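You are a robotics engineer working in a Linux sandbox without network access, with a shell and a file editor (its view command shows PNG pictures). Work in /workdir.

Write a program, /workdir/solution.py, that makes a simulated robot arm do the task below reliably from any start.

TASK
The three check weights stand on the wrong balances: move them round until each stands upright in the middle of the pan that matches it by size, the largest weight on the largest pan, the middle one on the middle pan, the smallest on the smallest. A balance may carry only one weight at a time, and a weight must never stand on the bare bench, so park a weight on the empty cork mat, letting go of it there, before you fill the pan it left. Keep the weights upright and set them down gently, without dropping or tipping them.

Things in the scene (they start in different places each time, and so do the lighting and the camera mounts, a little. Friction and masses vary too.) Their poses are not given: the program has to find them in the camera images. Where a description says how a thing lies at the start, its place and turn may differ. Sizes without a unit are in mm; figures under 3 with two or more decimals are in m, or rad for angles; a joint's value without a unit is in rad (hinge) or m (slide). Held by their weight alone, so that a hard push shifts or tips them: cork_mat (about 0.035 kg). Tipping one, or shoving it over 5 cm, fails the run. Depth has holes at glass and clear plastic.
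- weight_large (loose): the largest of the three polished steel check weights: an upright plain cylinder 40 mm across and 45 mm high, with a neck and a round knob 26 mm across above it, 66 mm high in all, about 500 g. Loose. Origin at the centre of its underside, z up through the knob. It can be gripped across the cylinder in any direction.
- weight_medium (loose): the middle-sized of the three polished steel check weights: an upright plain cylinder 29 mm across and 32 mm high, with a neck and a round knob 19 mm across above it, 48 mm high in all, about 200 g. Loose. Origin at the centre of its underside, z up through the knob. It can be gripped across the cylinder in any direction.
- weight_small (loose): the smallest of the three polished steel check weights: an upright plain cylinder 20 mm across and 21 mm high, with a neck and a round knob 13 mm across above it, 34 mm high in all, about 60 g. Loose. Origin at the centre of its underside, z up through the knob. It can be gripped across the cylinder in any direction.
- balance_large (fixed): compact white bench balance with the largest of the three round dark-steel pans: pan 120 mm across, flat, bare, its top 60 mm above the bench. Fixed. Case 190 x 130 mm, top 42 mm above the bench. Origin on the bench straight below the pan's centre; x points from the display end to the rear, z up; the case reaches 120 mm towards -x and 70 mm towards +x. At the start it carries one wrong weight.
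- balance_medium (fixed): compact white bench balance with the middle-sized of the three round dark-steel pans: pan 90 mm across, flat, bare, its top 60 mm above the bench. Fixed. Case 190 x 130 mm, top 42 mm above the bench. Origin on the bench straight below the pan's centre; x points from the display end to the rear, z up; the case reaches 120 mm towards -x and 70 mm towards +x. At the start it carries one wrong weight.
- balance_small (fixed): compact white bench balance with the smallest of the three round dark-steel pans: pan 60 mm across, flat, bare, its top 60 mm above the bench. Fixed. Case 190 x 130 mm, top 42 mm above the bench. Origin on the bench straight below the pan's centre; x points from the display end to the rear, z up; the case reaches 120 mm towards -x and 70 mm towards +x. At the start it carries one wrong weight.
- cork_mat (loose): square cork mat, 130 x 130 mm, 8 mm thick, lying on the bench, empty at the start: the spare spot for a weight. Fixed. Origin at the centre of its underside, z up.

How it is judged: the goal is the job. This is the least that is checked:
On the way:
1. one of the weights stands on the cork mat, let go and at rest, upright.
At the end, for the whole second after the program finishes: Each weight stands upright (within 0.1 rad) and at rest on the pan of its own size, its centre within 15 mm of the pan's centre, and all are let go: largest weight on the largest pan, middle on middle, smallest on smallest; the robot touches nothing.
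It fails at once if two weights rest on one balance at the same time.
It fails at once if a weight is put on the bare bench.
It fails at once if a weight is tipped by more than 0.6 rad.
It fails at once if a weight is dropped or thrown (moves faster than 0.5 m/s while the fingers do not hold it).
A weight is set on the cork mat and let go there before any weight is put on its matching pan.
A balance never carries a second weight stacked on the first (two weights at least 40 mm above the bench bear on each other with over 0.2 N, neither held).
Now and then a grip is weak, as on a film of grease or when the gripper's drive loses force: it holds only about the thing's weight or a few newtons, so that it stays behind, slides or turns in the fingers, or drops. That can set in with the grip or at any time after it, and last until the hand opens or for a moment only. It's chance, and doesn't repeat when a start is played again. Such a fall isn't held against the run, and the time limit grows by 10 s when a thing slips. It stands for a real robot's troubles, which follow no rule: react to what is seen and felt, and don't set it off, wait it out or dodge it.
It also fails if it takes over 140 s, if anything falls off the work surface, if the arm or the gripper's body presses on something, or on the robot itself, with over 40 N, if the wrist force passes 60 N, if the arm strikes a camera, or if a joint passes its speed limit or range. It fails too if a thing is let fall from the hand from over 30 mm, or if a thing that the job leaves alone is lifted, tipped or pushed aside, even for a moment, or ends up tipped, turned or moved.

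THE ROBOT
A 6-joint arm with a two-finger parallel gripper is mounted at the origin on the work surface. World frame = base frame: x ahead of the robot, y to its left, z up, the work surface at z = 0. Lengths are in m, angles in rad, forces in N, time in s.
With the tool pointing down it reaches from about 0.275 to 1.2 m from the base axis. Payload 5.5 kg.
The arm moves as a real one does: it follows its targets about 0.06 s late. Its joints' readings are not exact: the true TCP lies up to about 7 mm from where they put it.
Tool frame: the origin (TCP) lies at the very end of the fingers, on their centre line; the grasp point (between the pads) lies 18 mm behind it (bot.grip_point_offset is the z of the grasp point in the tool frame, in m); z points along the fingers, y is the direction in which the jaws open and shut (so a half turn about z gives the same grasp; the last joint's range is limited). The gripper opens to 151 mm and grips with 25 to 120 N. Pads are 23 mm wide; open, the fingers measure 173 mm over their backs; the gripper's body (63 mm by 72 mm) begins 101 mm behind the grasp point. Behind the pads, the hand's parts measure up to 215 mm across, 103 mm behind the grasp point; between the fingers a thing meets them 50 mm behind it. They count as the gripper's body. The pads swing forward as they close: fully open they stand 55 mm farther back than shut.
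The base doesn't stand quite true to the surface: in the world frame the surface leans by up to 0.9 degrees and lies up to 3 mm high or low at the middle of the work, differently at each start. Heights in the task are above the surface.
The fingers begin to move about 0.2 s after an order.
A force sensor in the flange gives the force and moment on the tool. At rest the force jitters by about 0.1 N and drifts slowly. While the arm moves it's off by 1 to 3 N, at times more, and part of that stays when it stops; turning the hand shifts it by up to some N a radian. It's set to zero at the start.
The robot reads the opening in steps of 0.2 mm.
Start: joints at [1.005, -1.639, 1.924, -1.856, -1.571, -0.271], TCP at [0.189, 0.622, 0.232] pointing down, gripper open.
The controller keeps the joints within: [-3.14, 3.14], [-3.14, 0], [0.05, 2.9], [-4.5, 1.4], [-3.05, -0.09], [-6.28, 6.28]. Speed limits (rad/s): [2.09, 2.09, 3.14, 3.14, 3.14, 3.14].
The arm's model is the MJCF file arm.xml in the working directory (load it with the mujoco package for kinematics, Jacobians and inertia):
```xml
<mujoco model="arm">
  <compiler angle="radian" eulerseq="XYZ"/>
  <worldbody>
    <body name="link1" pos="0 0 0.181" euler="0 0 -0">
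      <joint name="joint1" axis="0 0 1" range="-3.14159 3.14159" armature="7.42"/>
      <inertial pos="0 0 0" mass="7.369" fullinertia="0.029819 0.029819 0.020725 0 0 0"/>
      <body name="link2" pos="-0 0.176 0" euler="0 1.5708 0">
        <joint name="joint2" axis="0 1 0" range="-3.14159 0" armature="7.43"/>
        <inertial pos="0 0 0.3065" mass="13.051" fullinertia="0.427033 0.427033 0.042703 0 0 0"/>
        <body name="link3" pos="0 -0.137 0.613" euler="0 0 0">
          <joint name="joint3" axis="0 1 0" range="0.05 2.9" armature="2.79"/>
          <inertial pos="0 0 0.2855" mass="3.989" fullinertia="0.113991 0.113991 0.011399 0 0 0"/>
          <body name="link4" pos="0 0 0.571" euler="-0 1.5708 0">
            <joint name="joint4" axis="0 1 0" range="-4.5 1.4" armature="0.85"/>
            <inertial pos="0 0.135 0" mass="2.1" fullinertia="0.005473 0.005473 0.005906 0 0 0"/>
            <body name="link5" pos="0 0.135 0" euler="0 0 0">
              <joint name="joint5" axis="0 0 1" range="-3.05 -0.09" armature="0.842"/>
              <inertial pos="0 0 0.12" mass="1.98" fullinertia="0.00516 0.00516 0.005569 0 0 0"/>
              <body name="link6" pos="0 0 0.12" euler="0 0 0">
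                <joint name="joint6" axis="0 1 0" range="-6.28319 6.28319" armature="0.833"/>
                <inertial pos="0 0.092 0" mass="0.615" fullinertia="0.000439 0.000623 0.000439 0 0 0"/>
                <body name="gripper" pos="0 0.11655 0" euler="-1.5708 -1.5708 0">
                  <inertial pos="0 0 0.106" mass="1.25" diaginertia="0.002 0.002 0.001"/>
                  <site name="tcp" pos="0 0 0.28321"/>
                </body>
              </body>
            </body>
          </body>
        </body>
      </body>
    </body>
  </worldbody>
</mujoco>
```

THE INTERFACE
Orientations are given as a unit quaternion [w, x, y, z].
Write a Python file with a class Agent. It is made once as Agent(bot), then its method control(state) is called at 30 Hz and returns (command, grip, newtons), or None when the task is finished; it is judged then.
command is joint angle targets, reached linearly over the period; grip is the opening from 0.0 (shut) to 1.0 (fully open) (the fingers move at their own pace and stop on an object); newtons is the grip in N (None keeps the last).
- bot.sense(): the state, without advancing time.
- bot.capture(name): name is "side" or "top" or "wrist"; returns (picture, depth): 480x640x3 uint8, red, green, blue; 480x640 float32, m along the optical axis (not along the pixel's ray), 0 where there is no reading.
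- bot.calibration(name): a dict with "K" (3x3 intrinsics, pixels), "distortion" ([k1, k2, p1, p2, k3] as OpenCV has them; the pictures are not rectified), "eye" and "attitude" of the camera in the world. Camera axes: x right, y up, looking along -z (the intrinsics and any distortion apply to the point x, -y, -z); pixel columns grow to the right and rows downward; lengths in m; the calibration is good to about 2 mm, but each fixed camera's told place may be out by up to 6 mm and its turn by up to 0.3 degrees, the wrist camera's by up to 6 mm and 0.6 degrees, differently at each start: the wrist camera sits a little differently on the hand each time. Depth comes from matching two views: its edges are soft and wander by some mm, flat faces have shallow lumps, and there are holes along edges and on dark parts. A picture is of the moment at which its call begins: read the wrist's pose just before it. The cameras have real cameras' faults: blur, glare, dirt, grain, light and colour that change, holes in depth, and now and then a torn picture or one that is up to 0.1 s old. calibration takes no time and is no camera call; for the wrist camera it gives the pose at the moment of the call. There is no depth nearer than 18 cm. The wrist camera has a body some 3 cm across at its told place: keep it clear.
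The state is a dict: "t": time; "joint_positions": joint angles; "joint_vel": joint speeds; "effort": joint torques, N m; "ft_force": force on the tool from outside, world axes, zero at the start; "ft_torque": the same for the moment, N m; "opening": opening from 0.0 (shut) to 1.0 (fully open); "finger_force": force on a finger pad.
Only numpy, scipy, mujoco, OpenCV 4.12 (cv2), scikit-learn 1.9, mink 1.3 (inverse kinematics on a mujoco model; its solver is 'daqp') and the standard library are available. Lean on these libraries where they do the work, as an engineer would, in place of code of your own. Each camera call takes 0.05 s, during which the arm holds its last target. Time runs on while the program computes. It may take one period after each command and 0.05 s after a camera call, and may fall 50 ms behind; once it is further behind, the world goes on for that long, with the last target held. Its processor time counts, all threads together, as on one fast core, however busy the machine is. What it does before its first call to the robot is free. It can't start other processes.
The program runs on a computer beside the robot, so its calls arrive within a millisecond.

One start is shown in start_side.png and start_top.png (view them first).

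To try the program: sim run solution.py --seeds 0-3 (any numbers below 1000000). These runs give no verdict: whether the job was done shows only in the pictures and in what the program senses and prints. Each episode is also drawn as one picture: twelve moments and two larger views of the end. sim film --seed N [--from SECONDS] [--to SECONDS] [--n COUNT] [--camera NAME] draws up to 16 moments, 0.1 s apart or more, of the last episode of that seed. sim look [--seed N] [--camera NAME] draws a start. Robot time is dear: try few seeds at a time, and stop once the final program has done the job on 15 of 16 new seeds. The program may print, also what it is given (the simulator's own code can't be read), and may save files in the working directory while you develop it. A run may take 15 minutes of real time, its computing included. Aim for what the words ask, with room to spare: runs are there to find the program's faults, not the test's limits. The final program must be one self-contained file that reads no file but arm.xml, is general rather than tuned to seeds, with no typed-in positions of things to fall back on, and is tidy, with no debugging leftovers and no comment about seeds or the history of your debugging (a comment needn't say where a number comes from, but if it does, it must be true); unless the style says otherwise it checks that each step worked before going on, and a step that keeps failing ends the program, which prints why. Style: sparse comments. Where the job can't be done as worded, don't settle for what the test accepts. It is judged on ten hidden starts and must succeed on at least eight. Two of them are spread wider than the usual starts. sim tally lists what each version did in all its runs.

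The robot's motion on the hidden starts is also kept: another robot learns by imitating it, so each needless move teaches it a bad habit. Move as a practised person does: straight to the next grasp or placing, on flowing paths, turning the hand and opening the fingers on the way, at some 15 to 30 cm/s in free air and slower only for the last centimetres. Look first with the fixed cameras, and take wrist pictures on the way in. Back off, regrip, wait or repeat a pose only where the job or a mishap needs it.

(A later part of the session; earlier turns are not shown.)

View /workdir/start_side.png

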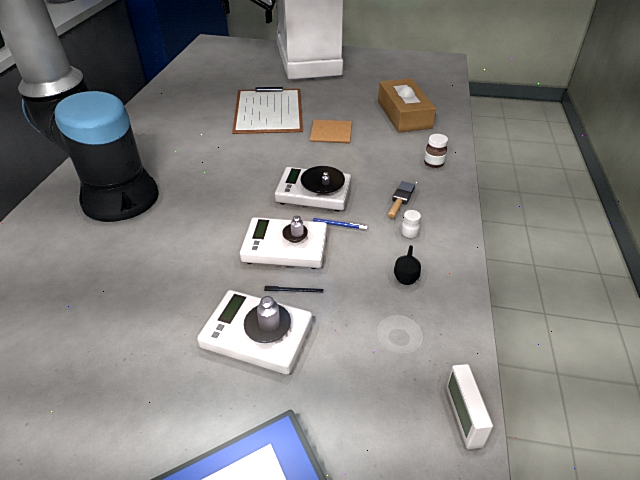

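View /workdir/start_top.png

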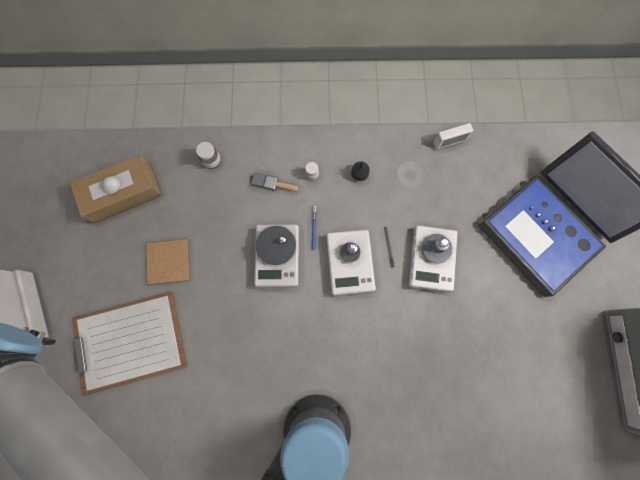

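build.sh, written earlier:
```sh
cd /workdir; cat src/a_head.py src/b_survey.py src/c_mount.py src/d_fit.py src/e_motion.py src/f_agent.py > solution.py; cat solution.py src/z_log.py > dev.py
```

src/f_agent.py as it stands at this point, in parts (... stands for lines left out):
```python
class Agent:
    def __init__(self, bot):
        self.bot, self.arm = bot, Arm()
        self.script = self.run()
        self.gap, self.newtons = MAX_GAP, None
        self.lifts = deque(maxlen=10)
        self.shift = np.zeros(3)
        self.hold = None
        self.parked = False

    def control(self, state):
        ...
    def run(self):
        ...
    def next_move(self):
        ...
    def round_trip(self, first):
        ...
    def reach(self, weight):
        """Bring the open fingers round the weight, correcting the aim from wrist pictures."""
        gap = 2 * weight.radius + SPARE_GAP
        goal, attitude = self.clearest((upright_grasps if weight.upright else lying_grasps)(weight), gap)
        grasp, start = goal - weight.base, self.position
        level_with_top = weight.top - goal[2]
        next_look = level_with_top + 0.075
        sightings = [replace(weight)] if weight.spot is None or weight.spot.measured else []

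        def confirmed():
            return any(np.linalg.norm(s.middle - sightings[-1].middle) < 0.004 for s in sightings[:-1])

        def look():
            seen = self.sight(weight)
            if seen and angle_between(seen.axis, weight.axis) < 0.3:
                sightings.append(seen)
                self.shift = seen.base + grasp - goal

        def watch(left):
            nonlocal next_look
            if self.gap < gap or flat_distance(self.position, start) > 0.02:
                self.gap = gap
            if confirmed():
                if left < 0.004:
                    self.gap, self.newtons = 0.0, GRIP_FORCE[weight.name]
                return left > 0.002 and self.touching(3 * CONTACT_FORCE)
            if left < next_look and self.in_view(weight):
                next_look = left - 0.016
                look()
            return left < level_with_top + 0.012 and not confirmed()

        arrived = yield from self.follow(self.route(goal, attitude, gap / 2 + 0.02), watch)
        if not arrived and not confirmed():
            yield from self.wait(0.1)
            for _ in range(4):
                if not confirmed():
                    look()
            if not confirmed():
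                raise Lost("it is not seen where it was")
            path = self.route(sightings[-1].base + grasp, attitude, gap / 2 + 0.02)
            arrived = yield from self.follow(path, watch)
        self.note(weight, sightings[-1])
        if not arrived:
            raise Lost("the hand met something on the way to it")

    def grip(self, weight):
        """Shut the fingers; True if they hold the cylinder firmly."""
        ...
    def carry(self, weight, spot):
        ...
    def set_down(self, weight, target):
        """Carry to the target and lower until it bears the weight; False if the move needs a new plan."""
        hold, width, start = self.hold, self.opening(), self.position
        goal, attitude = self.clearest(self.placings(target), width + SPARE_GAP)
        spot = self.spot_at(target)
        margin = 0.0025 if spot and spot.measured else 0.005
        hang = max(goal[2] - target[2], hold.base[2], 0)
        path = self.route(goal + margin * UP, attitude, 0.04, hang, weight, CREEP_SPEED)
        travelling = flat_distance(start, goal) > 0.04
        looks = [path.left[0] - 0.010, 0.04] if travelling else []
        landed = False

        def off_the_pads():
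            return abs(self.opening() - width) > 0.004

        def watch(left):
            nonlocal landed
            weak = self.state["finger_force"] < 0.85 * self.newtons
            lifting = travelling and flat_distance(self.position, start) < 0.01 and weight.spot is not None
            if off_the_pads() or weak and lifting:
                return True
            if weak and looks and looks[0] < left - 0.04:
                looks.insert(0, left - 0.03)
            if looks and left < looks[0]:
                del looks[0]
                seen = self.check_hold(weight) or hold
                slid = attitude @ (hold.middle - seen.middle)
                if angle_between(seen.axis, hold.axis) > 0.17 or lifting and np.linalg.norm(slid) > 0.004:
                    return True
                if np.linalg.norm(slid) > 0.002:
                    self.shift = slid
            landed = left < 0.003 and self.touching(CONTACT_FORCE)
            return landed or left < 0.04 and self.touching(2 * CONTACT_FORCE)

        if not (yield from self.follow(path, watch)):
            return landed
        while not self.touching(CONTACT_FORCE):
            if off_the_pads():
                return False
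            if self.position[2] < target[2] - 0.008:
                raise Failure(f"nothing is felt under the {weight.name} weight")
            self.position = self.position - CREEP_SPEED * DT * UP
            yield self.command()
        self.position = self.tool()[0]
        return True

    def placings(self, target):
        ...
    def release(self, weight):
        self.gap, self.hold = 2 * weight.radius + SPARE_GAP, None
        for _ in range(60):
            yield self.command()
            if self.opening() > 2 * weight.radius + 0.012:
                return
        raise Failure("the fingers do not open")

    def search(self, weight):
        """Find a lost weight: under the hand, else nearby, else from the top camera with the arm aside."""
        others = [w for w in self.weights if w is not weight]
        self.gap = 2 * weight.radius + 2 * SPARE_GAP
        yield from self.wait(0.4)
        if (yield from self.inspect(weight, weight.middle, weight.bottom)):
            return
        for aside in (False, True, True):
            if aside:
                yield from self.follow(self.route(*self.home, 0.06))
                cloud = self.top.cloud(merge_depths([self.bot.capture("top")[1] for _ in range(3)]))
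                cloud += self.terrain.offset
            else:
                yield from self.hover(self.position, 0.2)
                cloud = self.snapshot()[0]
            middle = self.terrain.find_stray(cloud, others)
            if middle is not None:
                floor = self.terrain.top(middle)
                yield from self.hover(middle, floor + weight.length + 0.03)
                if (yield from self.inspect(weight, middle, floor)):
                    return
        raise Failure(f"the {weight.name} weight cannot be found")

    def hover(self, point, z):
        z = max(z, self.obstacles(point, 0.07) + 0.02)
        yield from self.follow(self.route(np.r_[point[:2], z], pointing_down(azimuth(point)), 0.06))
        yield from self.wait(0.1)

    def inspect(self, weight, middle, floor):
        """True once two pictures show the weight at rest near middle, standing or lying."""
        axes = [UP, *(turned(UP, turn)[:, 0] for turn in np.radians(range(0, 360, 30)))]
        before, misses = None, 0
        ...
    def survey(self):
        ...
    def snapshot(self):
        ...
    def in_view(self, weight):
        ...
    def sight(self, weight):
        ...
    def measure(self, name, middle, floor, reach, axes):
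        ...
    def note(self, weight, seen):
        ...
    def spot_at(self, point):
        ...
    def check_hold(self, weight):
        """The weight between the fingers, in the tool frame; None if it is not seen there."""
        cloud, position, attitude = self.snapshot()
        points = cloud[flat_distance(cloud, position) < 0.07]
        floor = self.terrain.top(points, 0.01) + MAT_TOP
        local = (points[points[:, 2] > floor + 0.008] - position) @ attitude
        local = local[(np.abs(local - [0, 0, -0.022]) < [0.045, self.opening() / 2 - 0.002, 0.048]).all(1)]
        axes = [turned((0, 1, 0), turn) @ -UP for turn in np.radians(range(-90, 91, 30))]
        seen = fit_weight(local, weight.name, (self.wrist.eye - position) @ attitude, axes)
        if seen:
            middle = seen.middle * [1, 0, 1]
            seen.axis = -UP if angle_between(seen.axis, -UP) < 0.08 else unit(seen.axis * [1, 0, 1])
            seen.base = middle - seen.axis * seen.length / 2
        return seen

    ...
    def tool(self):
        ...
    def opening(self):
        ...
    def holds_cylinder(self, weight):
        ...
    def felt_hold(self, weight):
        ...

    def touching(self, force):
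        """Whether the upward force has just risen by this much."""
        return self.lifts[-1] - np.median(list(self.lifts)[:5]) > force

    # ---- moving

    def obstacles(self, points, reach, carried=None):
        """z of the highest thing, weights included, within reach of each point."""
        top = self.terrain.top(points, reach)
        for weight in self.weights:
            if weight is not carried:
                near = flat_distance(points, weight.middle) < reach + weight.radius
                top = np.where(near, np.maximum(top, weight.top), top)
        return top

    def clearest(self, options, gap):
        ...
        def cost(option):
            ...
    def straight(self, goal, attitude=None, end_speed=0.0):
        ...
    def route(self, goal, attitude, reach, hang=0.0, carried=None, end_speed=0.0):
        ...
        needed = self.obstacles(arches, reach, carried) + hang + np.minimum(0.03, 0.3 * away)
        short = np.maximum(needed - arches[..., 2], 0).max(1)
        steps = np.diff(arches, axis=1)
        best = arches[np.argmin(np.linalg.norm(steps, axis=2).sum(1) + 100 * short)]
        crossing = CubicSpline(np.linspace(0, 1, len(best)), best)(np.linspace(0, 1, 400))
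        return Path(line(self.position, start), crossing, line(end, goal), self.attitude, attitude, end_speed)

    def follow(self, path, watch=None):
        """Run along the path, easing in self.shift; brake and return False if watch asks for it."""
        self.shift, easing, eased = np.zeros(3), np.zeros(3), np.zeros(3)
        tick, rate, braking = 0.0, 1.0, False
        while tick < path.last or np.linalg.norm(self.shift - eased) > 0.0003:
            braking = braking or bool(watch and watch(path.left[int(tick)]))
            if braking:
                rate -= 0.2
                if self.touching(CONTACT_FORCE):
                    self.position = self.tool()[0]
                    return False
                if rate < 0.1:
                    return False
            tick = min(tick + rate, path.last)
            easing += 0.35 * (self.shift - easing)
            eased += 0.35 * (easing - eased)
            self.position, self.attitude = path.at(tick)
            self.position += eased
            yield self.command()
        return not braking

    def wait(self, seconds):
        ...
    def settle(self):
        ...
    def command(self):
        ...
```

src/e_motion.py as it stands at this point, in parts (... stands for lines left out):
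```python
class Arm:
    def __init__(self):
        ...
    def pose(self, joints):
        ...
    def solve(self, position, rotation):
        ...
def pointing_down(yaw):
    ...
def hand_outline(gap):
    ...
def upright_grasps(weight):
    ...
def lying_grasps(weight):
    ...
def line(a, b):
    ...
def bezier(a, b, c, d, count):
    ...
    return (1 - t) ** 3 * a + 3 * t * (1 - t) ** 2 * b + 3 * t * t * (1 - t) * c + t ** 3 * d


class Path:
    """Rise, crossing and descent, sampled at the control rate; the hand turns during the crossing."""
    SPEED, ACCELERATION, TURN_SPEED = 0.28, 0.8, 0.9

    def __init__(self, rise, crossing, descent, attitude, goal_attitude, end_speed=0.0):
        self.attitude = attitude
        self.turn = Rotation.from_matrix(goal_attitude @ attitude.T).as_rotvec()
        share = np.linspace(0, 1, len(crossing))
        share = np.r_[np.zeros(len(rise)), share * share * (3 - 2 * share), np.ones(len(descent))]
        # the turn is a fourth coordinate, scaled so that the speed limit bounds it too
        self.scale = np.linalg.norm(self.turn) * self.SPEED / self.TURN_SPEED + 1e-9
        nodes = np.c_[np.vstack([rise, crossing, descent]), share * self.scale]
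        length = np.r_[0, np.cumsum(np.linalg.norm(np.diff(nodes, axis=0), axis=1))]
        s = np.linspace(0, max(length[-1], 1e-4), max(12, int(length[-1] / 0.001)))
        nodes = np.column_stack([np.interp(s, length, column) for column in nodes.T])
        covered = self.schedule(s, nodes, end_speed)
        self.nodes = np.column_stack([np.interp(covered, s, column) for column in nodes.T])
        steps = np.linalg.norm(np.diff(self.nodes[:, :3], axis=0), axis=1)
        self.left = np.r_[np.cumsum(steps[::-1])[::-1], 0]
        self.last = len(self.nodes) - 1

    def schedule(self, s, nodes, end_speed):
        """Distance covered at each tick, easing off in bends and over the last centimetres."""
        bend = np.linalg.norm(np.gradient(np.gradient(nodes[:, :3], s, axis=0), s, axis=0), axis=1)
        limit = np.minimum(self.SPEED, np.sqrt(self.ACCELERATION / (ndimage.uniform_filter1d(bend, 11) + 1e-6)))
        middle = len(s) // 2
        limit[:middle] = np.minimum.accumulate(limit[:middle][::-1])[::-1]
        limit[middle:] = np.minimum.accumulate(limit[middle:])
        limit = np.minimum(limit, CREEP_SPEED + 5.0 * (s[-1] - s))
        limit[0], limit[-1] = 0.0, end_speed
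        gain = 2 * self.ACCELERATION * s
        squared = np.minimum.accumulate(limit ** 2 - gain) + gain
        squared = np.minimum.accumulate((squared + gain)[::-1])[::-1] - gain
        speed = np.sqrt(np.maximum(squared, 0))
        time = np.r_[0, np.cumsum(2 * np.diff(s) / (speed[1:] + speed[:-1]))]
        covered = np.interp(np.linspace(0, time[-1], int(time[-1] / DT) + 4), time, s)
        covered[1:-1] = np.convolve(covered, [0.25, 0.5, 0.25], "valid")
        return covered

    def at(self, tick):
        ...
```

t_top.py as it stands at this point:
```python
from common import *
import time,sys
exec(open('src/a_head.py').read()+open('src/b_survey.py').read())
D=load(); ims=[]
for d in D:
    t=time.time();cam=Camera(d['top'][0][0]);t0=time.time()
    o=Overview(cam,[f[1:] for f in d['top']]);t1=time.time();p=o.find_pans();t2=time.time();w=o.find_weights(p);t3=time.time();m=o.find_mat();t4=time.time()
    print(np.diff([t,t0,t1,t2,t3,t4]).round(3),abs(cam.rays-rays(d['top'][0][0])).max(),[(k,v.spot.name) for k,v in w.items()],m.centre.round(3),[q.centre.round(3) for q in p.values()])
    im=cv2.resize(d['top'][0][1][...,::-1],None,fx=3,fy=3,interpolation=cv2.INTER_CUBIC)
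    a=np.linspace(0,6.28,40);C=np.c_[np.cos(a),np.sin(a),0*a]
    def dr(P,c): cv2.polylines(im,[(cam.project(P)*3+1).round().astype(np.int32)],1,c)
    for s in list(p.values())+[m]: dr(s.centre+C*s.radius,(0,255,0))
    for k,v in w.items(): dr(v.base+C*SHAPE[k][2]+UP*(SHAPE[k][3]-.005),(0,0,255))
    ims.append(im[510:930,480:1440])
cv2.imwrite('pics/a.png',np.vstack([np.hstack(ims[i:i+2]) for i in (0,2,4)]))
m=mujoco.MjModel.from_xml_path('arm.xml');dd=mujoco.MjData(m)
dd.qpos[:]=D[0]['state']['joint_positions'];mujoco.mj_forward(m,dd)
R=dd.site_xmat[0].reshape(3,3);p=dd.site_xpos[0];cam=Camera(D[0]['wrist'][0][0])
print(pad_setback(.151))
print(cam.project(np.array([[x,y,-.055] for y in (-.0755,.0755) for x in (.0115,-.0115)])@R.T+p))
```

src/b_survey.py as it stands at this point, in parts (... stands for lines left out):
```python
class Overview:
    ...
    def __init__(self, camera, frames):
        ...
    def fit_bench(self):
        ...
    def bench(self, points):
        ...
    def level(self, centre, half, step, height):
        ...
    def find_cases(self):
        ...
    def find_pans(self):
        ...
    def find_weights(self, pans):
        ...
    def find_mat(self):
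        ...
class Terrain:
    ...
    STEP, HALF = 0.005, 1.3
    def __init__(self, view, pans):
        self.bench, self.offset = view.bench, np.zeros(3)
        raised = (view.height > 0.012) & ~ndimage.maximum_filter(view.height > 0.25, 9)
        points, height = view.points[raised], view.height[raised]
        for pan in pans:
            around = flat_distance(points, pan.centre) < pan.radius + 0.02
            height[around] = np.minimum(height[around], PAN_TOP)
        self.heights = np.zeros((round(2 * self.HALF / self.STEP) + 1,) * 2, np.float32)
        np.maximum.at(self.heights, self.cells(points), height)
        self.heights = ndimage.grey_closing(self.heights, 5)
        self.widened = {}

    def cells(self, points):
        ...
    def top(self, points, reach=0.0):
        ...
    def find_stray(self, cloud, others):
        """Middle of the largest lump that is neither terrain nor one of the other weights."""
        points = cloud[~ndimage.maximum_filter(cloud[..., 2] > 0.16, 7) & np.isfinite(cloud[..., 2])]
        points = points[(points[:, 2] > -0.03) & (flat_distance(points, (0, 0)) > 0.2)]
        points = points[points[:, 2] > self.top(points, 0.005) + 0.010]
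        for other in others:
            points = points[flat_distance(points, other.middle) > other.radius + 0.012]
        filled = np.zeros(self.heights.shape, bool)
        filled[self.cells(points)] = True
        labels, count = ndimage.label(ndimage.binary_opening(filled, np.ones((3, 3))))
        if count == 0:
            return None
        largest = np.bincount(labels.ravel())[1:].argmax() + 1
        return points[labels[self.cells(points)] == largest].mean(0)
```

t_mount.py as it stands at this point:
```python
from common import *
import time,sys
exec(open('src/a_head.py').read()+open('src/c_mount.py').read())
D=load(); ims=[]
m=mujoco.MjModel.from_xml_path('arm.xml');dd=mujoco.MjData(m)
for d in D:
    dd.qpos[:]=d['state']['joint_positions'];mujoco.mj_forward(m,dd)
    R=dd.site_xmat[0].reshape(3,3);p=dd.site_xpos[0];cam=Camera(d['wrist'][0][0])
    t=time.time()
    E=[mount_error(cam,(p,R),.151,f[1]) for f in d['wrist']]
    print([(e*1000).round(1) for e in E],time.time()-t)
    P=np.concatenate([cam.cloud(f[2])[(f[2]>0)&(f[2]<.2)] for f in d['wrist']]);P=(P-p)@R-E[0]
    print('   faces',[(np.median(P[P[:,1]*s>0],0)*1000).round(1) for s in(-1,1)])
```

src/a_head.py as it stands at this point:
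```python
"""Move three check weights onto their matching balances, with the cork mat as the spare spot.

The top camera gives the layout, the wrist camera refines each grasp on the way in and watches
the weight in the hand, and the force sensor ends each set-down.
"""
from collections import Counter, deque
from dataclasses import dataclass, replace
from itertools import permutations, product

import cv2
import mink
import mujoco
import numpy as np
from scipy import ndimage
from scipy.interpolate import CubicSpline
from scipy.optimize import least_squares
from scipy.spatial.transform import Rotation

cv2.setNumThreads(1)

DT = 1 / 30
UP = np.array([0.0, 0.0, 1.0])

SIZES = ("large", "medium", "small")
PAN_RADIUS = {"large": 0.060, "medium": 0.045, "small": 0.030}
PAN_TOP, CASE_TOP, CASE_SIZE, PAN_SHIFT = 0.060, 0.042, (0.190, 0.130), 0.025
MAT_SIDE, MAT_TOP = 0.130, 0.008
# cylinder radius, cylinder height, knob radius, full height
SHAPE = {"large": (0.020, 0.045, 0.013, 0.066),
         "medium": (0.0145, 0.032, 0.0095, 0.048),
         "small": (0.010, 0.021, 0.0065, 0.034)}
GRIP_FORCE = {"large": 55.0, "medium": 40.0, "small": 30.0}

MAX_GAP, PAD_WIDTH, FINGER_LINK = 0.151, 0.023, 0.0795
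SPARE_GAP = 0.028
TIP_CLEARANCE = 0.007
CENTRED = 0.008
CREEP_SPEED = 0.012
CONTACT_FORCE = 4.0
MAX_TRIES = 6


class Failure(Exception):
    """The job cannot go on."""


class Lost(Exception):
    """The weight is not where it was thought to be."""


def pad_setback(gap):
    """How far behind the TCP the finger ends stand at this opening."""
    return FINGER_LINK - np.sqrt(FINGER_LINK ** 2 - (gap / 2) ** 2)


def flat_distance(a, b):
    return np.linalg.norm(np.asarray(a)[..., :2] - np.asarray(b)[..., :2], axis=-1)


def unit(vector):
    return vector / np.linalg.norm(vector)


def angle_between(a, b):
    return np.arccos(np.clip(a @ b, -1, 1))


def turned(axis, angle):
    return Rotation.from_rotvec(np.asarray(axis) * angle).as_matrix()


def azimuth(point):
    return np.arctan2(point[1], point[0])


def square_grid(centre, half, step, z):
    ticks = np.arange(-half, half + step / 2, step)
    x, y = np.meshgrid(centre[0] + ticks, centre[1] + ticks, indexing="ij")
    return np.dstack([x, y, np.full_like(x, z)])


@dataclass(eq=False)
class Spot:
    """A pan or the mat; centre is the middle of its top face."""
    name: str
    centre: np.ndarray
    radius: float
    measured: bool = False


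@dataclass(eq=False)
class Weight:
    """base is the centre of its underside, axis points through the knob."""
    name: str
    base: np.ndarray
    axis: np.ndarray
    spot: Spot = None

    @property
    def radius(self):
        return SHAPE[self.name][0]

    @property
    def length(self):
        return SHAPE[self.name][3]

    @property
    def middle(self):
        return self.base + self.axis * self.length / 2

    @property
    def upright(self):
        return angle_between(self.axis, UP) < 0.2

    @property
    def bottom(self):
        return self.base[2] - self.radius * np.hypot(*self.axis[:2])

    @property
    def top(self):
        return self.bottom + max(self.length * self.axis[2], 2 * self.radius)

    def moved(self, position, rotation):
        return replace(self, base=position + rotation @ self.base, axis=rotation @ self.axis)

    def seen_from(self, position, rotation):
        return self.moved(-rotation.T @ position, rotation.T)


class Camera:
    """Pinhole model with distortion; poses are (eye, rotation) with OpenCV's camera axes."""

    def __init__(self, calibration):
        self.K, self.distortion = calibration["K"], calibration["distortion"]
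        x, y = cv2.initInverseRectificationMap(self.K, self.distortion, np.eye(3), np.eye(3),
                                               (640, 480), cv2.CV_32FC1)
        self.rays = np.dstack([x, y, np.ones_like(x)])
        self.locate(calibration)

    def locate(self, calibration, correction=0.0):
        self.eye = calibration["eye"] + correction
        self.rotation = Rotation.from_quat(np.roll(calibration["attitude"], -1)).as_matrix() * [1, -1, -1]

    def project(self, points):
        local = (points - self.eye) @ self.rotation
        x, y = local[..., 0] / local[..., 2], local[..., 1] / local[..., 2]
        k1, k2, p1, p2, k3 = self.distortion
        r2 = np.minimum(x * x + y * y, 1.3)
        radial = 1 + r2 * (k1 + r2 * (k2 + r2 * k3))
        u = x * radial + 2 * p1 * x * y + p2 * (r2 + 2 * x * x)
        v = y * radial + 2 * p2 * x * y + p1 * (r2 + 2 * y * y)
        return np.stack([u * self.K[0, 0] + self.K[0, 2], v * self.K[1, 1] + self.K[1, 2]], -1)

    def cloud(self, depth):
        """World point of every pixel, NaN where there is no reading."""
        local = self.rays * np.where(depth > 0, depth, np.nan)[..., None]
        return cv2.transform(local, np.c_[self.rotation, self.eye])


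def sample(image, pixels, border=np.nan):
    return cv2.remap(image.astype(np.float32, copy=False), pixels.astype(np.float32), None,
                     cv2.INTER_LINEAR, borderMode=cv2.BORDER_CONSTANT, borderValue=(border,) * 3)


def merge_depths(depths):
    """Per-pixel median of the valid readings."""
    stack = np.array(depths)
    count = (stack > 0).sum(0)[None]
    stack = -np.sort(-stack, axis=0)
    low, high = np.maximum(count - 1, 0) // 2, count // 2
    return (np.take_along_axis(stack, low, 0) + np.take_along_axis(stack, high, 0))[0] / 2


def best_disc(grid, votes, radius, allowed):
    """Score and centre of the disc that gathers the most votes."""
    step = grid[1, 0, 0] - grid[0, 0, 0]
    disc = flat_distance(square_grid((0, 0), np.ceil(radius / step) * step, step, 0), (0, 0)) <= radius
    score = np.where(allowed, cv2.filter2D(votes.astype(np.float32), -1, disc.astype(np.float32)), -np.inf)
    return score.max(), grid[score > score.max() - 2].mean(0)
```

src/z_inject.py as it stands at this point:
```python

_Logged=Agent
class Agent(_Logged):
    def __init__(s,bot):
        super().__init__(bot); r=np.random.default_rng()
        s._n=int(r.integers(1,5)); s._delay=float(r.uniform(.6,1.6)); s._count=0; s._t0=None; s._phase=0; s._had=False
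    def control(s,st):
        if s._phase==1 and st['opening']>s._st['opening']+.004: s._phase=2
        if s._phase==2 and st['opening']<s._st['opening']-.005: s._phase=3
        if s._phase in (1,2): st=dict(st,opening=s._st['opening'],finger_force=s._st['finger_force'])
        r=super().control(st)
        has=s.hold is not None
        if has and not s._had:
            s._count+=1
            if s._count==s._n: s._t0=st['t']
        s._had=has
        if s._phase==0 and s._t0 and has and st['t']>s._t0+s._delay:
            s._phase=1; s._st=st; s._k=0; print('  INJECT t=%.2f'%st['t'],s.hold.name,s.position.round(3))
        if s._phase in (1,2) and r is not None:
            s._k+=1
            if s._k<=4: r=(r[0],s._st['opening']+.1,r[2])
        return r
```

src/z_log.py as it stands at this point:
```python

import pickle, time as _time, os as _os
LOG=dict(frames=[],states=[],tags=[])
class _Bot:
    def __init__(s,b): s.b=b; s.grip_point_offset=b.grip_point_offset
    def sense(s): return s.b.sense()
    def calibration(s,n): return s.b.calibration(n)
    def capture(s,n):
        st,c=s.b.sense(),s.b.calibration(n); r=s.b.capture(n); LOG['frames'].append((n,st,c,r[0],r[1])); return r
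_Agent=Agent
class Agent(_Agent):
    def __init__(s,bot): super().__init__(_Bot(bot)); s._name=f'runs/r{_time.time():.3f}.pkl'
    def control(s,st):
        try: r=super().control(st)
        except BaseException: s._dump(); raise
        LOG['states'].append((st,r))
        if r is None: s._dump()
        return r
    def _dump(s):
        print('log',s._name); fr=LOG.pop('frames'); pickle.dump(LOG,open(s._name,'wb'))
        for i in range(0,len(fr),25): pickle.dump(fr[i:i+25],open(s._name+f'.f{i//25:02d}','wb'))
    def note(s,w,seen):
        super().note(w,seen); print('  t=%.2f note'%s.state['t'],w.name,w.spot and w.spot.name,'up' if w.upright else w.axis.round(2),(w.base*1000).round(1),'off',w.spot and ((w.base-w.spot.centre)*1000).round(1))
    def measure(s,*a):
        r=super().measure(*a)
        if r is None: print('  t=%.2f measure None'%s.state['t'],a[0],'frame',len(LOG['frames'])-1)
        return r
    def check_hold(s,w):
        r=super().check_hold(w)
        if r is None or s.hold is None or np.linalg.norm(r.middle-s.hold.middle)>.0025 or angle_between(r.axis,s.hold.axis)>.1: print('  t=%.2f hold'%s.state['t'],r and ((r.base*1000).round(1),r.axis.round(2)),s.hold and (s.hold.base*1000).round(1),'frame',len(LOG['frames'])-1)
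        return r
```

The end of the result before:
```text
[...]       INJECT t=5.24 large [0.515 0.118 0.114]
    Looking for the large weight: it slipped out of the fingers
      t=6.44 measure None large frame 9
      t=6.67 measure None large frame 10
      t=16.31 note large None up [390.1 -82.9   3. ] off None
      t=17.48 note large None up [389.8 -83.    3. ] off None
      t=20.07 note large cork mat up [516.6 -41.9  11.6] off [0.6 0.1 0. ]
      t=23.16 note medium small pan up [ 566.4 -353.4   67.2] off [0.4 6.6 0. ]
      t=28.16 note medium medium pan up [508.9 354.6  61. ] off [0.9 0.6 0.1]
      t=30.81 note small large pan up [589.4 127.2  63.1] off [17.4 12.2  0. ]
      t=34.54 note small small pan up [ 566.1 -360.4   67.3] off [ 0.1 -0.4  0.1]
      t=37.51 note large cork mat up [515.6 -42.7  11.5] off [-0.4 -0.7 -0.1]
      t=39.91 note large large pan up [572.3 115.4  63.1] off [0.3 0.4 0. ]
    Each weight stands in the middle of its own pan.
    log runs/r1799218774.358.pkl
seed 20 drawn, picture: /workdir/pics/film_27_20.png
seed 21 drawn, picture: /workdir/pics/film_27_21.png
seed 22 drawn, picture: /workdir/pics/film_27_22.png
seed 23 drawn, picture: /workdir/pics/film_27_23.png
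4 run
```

```bash
cd /workdir; sim film --seed 21 --from 23.6 --to 38.9 --n 16 --camera side; sim film --seed 20 --from 19.3 --to 20.1 --n 8 --camera wrist; python - <<'E'
import pickle
L=pickle.load(open('runs/r1799218774.204.pkl','rb'))
for s,c in L['states'][-16:]:
    print('%.2f gap %.1f ff %.1f'%(s['t'],s['opening']*151,s['finger_force']),s['ft_force'].round(1),c and c[1])
E
```

View /workdir/pics/film_27_21.png

View /workdir/pics/film_27_20.png

```text
picture: /workdir/pics/part_0_21.png
picture: /workdir/pics/part_1_20.png
19.52 gap 26.9 ff 40.2 [ 8.3 -2.7 -0.2] 0.0
19.56 gap 26.9 ff 40.2 [ 9.  -3.5  0.3] 0.0
19.59 gap 26.9 ff 40.2 [10.4 -3.5  0.1] 0.0
19.62 gap 26.9 ff 40.2 [ 8.  -4.3 -1.5] 0.0
19.66 gap 26.9 ff 40.2 [ 8.3 -3.5 -1.7] 0.0
19.69 gap 26.9 ff 40.2 [ 8.  -2.8 -2.1] 0.0
19.73 gap 26.9 ff 40.2 [ 8.5 -2.  -1.9] 0.0
19.76 gap 26.9 ff 40.2 [ 7.9 -4.5 -2.5] 0.0
19.79 gap 26.9 ff 40.2 [ 9.8 -4.6 -0.4] 0.0
19.82 gap 26.9 ff 40.2 [ 7.5 -4.1  1.2] 0.0
19.86 gap 26.9 ff 40.2 [ 8.7 -3.2  1.3] 0.0
19.89 gap 26.9 ff 40.2 [ 8.1 -4.   2.5] 0.0
19.93 gap 26.9 ff 40.2 [ 9.1 -2.5  1.7] 0.0
19.96 gap 26.9 ff 40.2 [10.4 -4.4 -0.3] 0.0
19.99 gap 26.9 ff 40.2 [10.9 -1.4  1.5] 0.0
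20.02 gap 26.9 ff 40.2 [ 9.5 -4.6  1.6] 0.0
```

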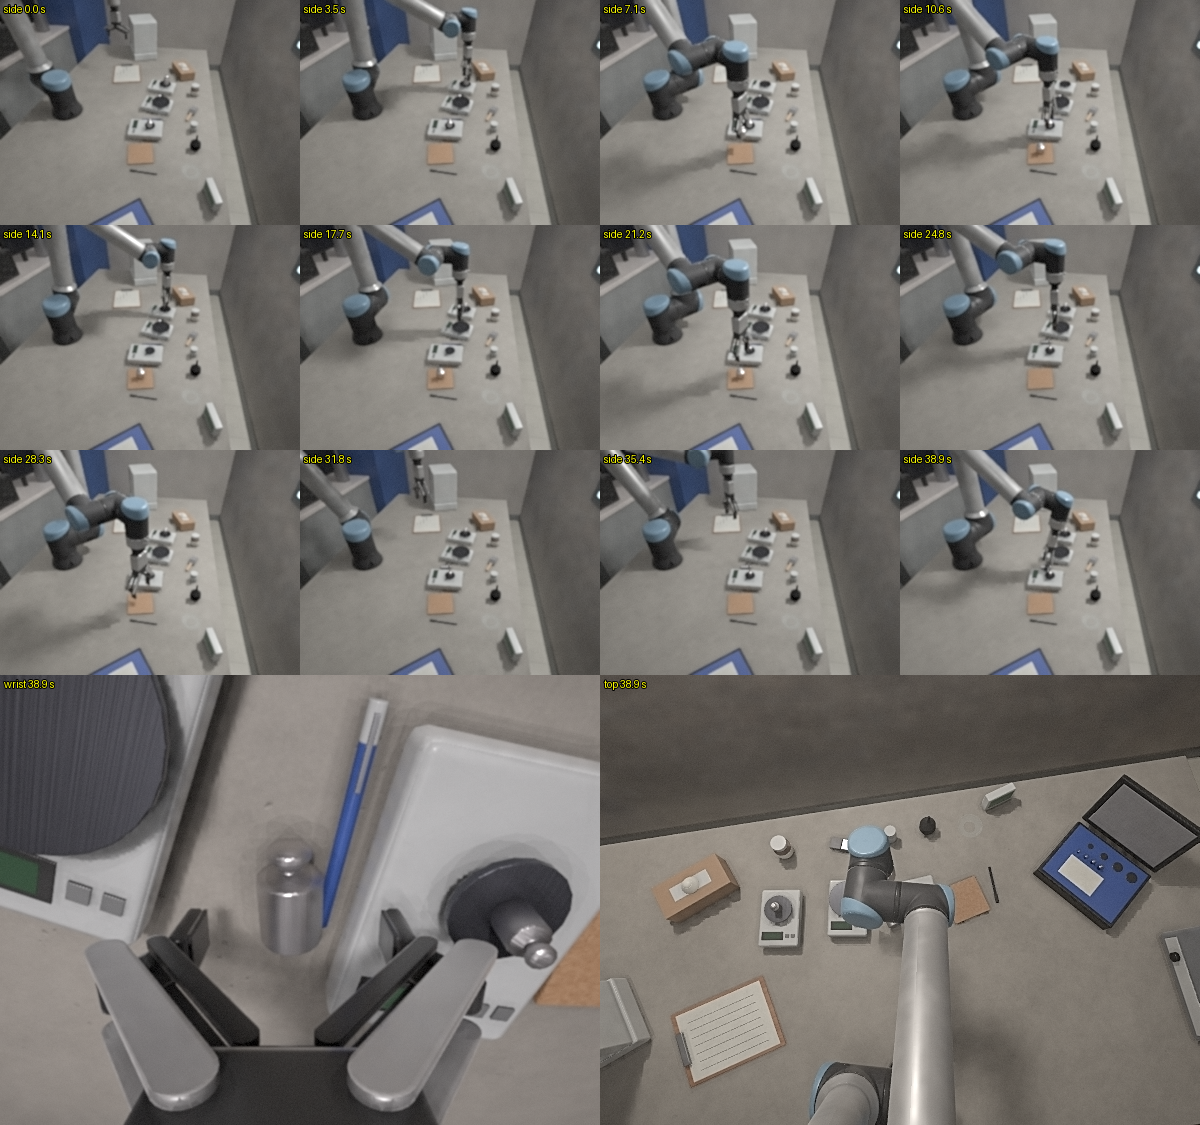

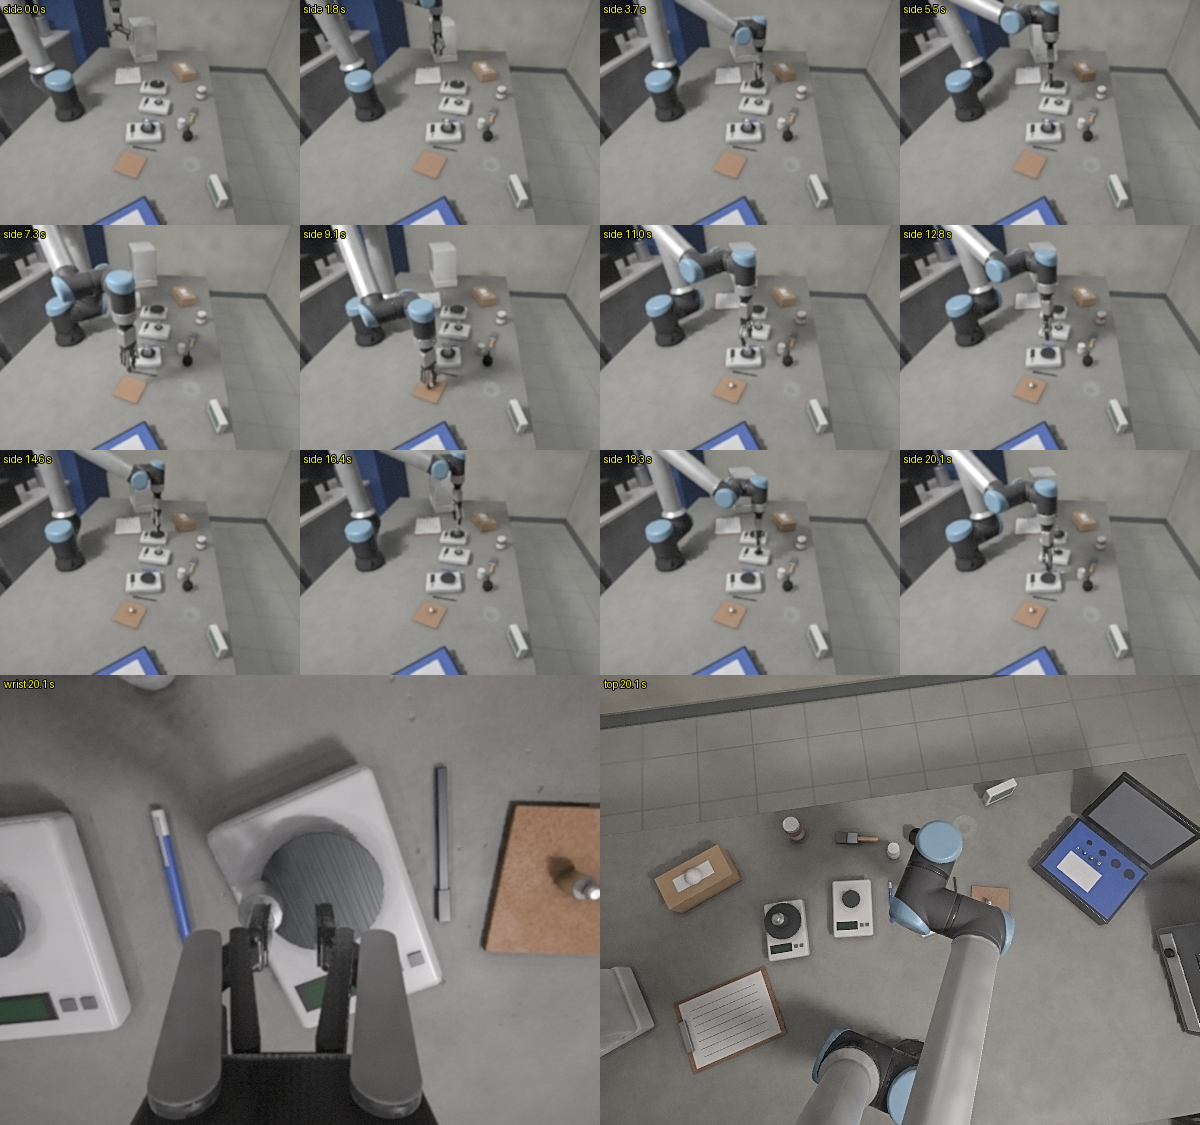

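```bash
cd /workdir; python - <<'E'
s=open('src/f_agent.py').read()
def rep(a,b):
    global s
    assert s.count(a)==1,(s.count(a),a); s=s.replace(a,b)
rep('''        gap = 2 * weight.radius + SPARE_GAP
        goal, attitude = self.clearest((upright_grasps if weight.upright else lying_grasps)(weight), gap)
        grasp, start = goal - weight.base, self.position
''','''        grasps = upright_grasps(weight) if weight.upright else lying_grasps(weight)
        goal, attitude, gap = self.clearest(grasps, weight)
        grasp = goal - weight.base
        speed = Path.SPEED if weight.spot and weight.upright else 2.5 * CREEP_SPEED
''')
rep("if self.gap < gap or flat_distance(self.position, start) > 0.02:","if self.gap < gap or self.position[2] > self.obstacles(self.position, 0.02, weight):")
rep("self.touching(3 * CONTACT_FORCE)","self.touching(2.5 * CONTACT_FORCE)")
rep("self.follow(self.route(goal, attitude, gap / 2 + 0.02), watch)","self.follow(self.route(goal, attitude, gap / 2 + 0.02, descent_speed=speed), watch)")
rep("self.route(sightings[-1].base + grasp, attitude, gap / 2 + 0.02)","self.route(sightings[-1].base + grasp, attitude, gap / 2 + 0.02, descent_speed=speed)")
rep('''        if not arrived:
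            raise Lost("the hand met something on the way to it")
''','''        if not arrived:
            yield from self.follow(self.straight(np.r_[self.position[:2], weight.top + 0.03]))
            raise Lost("the hand met something on the way to it")
        self.open_gap = gap
''')
rep("goal, attitude = self.clearest(self.placings(target), width + SPARE_GAP)","goal, attitude, self.open_gap = self.clearest(self.placings(target), weight)")
rep('''        self.gap, self.hold = 2 * weight.radius + SPARE_GAP, None
        for _ in range(60):
            yield self.command()
            if self.opening() > 2 * weight.radius + 0.012:''','''        self.gap, self.hold = self.open_gap, None
        for _ in range(60):
            yield self.command()
            if self.opening() > 2 * weight.radius + 0.010:''')
rep("self.gap, self.newtons = MAX_GAP, None","self.gap, self.open_gap, self.newtons = MAX_GAP, MAX_GAP, None")
a=s.index("    def search(");b=s.index("    def hover(")
s=s[:a]+'''    def search(self, weight):
        """Find a lost weight: under the hand, else nearby, else from the top camera with the arm aside."""
        ruled_out = [w for w in self.weights if w is not weight]
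        self.gap = 2 * weight.radius + SPARE_GAP
        yield from self.wait(0.5)
        if (yield from self.inspect(weight, weight.middle, weight.bottom)):
            return
        for view in ("wrist", "top", "aside", "aside", "aside"):
            if view == "wrist":
                yield from self.hover(self.position, 0.2)
                cloud = self.snapshot()[0]
            else:
                if view == "aside":
                    yield from self.follow(self.route(*self.home, 0.06))
                depth = merge_depths([self.bot.capture("top")[1] for _ in range(3)])
                cloud = self.top.cloud(depth) + self.terrain.offset
            middle = self.terrain.find_stray(cloud, ruled_out)
            if middle is not None:
                floor = self.terrain.top(middle)
                yield from self.hover(middle, floor + weight.length + 0.03)
                if (yield from self.inspect(weight, middle, floor)):
                    return
                if view == "aside":
                    ruled_out.append(replace(weight, base=middle, axis=UP))
        raise Failure(f"the {weight.name} weight cannot be found")

'''+s[b:]
rep('''        floor = self.terrain.top(points, 0.01) + MAT_TOP
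        local = (points[points[:, 2] > floor + 0.008] - position) @ attitude
''','''        local = (points[points[:, 2] > self.terrain.top(points, 0.01) + 0.012] - position) @ attitude
''')
a=s.index("    def obstacles(");b=s.index("    def follow(")
s=s[:a]+'''    def obstacles(self, points, reach, ignored=None):
        """z of the highest thing, weights included, within reach of each point."""
        top = self.terrain.top(points, reach)
        for weight in self.weights:
            if weight is not ignored:
                near = flat_distance(points, weight.middle) < reach + weight.radius
                top = np.where(near, np.maximum(top, weight.top), top)
        return top

    def clearest(self, options, weight):
        """The (TCP, attitude, opening) that keeps the hand clear of its surroundings at the least cost."""
        best = np.inf, None
        for spare, penalty in ((SPARE_GAP, 0.0), (SPARE_GAP / 2, 0.4)):
            gap = 2 * weight.radius + spare
            outline = hand_outline(gap)
            for tcp, attitude, cost in options:
                points = tcp + outline @ attitude.T
                top = self.obstacles(points, 0.005, weight)
                overlap = np.where(top > tcp[2] + 0.004, np.clip(top + 0.006 - points[:, 2], 0, 0.01), 0)
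                cramped = max(0.4 - flat_distance(tcp - 0.4 * attitude[:, 2], (0, 0)), 0)
                cost += penalty + 300 * overlap.sum() + 40 * cramped
                if cost < best[0]:
                    best = cost, (tcp, attitude, gap)
        return best[1]

    def straight(self, goal):
        return Path([self.position], [self.position], line(self.position, goal), self.attitude, self.attitude)

    def route(self, goal, attitude, reach, carried=None, hang=0.0, **speeds):
        """The shortest arch to the goal that clears what lies within reach of the way."""
        here = self.position
        turn = Rotation.from_matrix(attitude @ self.attitude.T).magnitude()
        if flat_distance(here, goal) < 0.01 and turn < 0.3:
            over = np.r_[goal[:2], (here[2] + goal[2]) / 2]
            return Path([here], line(here, over), line(over, goal), self.attitude, attitude, **speeds)
        spare = 0.016 if carried is None else 0.008 if self.hold.axis[2] < -0.9 else 0.03
        sizes = np.arange(np.clip(0.28 * flat_distance(here, goal), 0.02, 0.09), 0.3, 0.015)

        def gateway(point, other):
            """Where the arch meets this end, and the directions it may take there."""
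            floor = self.obstacles(point, reach, carried) + hang + spare
            if point[2] > floor + 0.002:
                return point, [(other - point) * [0.35, 0.35, 0], *(sizes[:, None] * UP)]
            return np.r_[point[:2], max(floor, point[2] + 0.008)], sizes[:, None] * UP

        (start, outs), (end, ins) = gateway(here, goal), gateway(goal, here)
        handles = list(product(outs, ins))
        arches = np.array([bezier(start, start + a, end + b, end, 60) for a, b in handles])
        away = np.minimum(flat_distance(arches, start), flat_distance(arches, end))
        needed = self.obstacles(arches, reach, carried) + hang + np.minimum(0.03, 0.3 * away)
        short = np.maximum(needed - arches[..., 2], 0).max(1)
        a, b = handles[np.argmin(np.linalg.norm(np.diff(arches, axis=1), axis=2).sum(1) + 100 * short)]
        crossing = bezier(start, start + a, end + b, end, 400)
        return Path(line(here, start), crossing, line(end, goal), self.attitude, attitude, **speeds)

'''+s[b:]
rep("self.route(goal + margin * UP, attitude, 0.04, hang, weight, CREEP_SPEED)","self.route(goal + margin * UP, attitude, 0.04, weight, hang, end_speed=CREEP_SPEED)")
open('src/f_agent.py','w').write(s)

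s=open('src/e_motion.py').read()
rep("goal_attitude, end_speed=0.0):","goal_attitude, descent_speed=SPEED, end_speed=0.0):")
rep("covered = self.schedule(s, nodes, end_speed)","""limit = np.where(s < length[-len(descent)], self.SPEED, descent_speed)
        covered = self.schedule(s, nodes, limit, end_speed)""")
rep("def schedule(self, s, nodes, end_speed)","def schedule(self, s, nodes, limit, end_speed)")
rep("limit = np.minimum(self.SPEED, np.sqrt(","limit = np.minimum(limit, np.sqrt(")
open('src/e_motion.py','w').write(s)

s=open('src/b_survey.py').read()
rep("raised = (view.height > 0.012) & ~ndimage.maximum_filter(view.height > 0.25, 9)","""raised = ndimage.median_filter(np.nan_to_num(view.height), 3) > 0.005
        raised &= np.isfinite(view.height) & ~ndimage.maximum_filter(view.height > 0.25, 9)""")
rep("self.top(points, 0.005) + 0.010]","self.top(points, 0.005) + 0.009]")
rep("ndimage.binary_opening(filled, np.ones((3, 3))))","ndimage.binary_opening(filled, np.ones((2, 2))))")
rep('''        if count == 0:
            return None
        largest = np.bincount(labels.ravel())[1:].argmax() + 1
        return points[labels[self.cells(points)] == largest].mean(0)
''','''        cells = np.bincount(labels.ravel())[1:]
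        if count == 0 or cells.max() < 8:
            return None
        return points[labels[self.cells(points)] == cells.argmax() + 1].mean(0)
''')
open('src/b_survey.py','w').write(s)
s=open('src/a_head.py').read()
rep("from scipy.interpolate import CubicSpline\n","")
open('src/a_head.py','w').write(s)

s=open('src/z_inject.py').read()
a=s.index("        if s._phase==1 and st");b=s.index("        r=super().control")
s=s[:a]+'''        if s._phase==1 and st['opening']>s._st['opening']+.01: s._phase=2; s._t1=st['t']
        if s._phase==2 and st['opening']<s._st['opening']-.02: s._phase=3
        if s._phase==1: st=dict(st,opening=s._st['opening'],finger_force=s._st['finger_force'])
        if s._phase==2: st=dict(st,opening=max(0,s._st['opening']-max(0,st['t']-s._t1-.05)*.4),finger_force=0.)
'''+s[b:]
s=s.replace("if s._k<=4","if s._k<=5")
s+='''    def search(s,w):
        try: yield from super().search(w)
        finally: s._dump()
'''
open('src/z_inject.py','w').write(s)
s=open('src/z_log.py').read()
rep("fr=LOG.pop('frames'); pickle.dump(LOG,open(s._name,'wb'))","fr=LOG['frames']; pickle.dump(dict(states=LOG['states']),open(s._name,'wb'))")
open('src/z_log.py','w').write(s)
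E
sh build.sh; python - <<'E'
import pickle
L=pickle.load(open('/workdir/runs/r1799218774.370.pkl','rb'))
for s,c in L['states']:
    if abs(s['ft_force'][2])>12 or 11.9<s['t']<12.6: print('%.2f gap %.1f ff %.1f'%(s['t'],s['opening']*151,s['finger_force']),s['ft_force'].round(1),c and round(c[1],2))
E
python plot.py runs/r1799218774.370.pkl 5 16
```

View /workdir/pics/a.png

```text
4.54 gap 27.2 ff 33.8 [-11.7   4.8  28. ] 0.0
6.61 gap 26.9 ff 40.2 [-5.4  0.5 23.8] 0.0
6.64 gap 26.9 ff 40.2 [-15.6  -4.3  49.2] 0.0
6.67 gap 26.0 ff 39.3 [-4.6 -1.1 12.1] 0.0
11.91 gap 28.4 ff 0.0 [0.3 2.8 0.4] 0.0
11.94 gap 23.1 ff 0.0 [-0.   2.7  0.1] 0.0
11.97 gap 18.1 ff 22.7 [-4.9  5.4 19.2] 0.0
12.01 gap 17.4 ff 29.9 [-0.8  3.5  3.9] 0.0
12.04 gap 17.4 ff 29.7 [0.9 2.5 1. ] 0.0
12.07 gap 17.4 ff 29.9 [-0.4  2.9 -1.4] 0.0
12.11 gap 17.4 ff 29.9 [-0.1  3.2 -1.8] 0.0
12.14 gap 17.4 ff 29.9 [ 0.9  3.2 -1.9] 0.0
12.18 gap 17.4 ff 29.9 [ 0.8  3.6 -2.2] 0.0
12.26 gap 18.4 ff 16.8 [ 1.1  1.6 -3.4] 0.0
12.29 gap 18.4 ff 15.9 [ 0.5  1.7 -2.6] 0.0
12.32 gap 18.4 ff 15.8 [-0.   1.7 -0.7] 0.0
12.36 gap 18.6 ff 14.7 [-0.4  3.   0.7] 0.0
12.39 gap 18.6 ff 14.7 [0.3 3.3 0.6] 0.0
12.43 gap 18.6 ff 14.6 [-0.1  4.   1.3] 0.0
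12.46 gap 18.6 ff 14.6 [-0.1  3.1  0.3] 0.0
12.49 gap 18.6 ff 14.6 [-0.2  2.8 -0.2] 0.0
12.57 gap 18.6 ff 14.6 [-0.3  3.3  0.2] 0.0
14.91 gap 18.1 ff 23.0 [-5.7  5.6 19.3] 0.0
21.46 gap 38.4 ff 47.2 [-6.9 15.7 29.6] 0.0
28.29 gap 27.2 ff 33.7 [-7.  -1.2 22.4] 0.0
```

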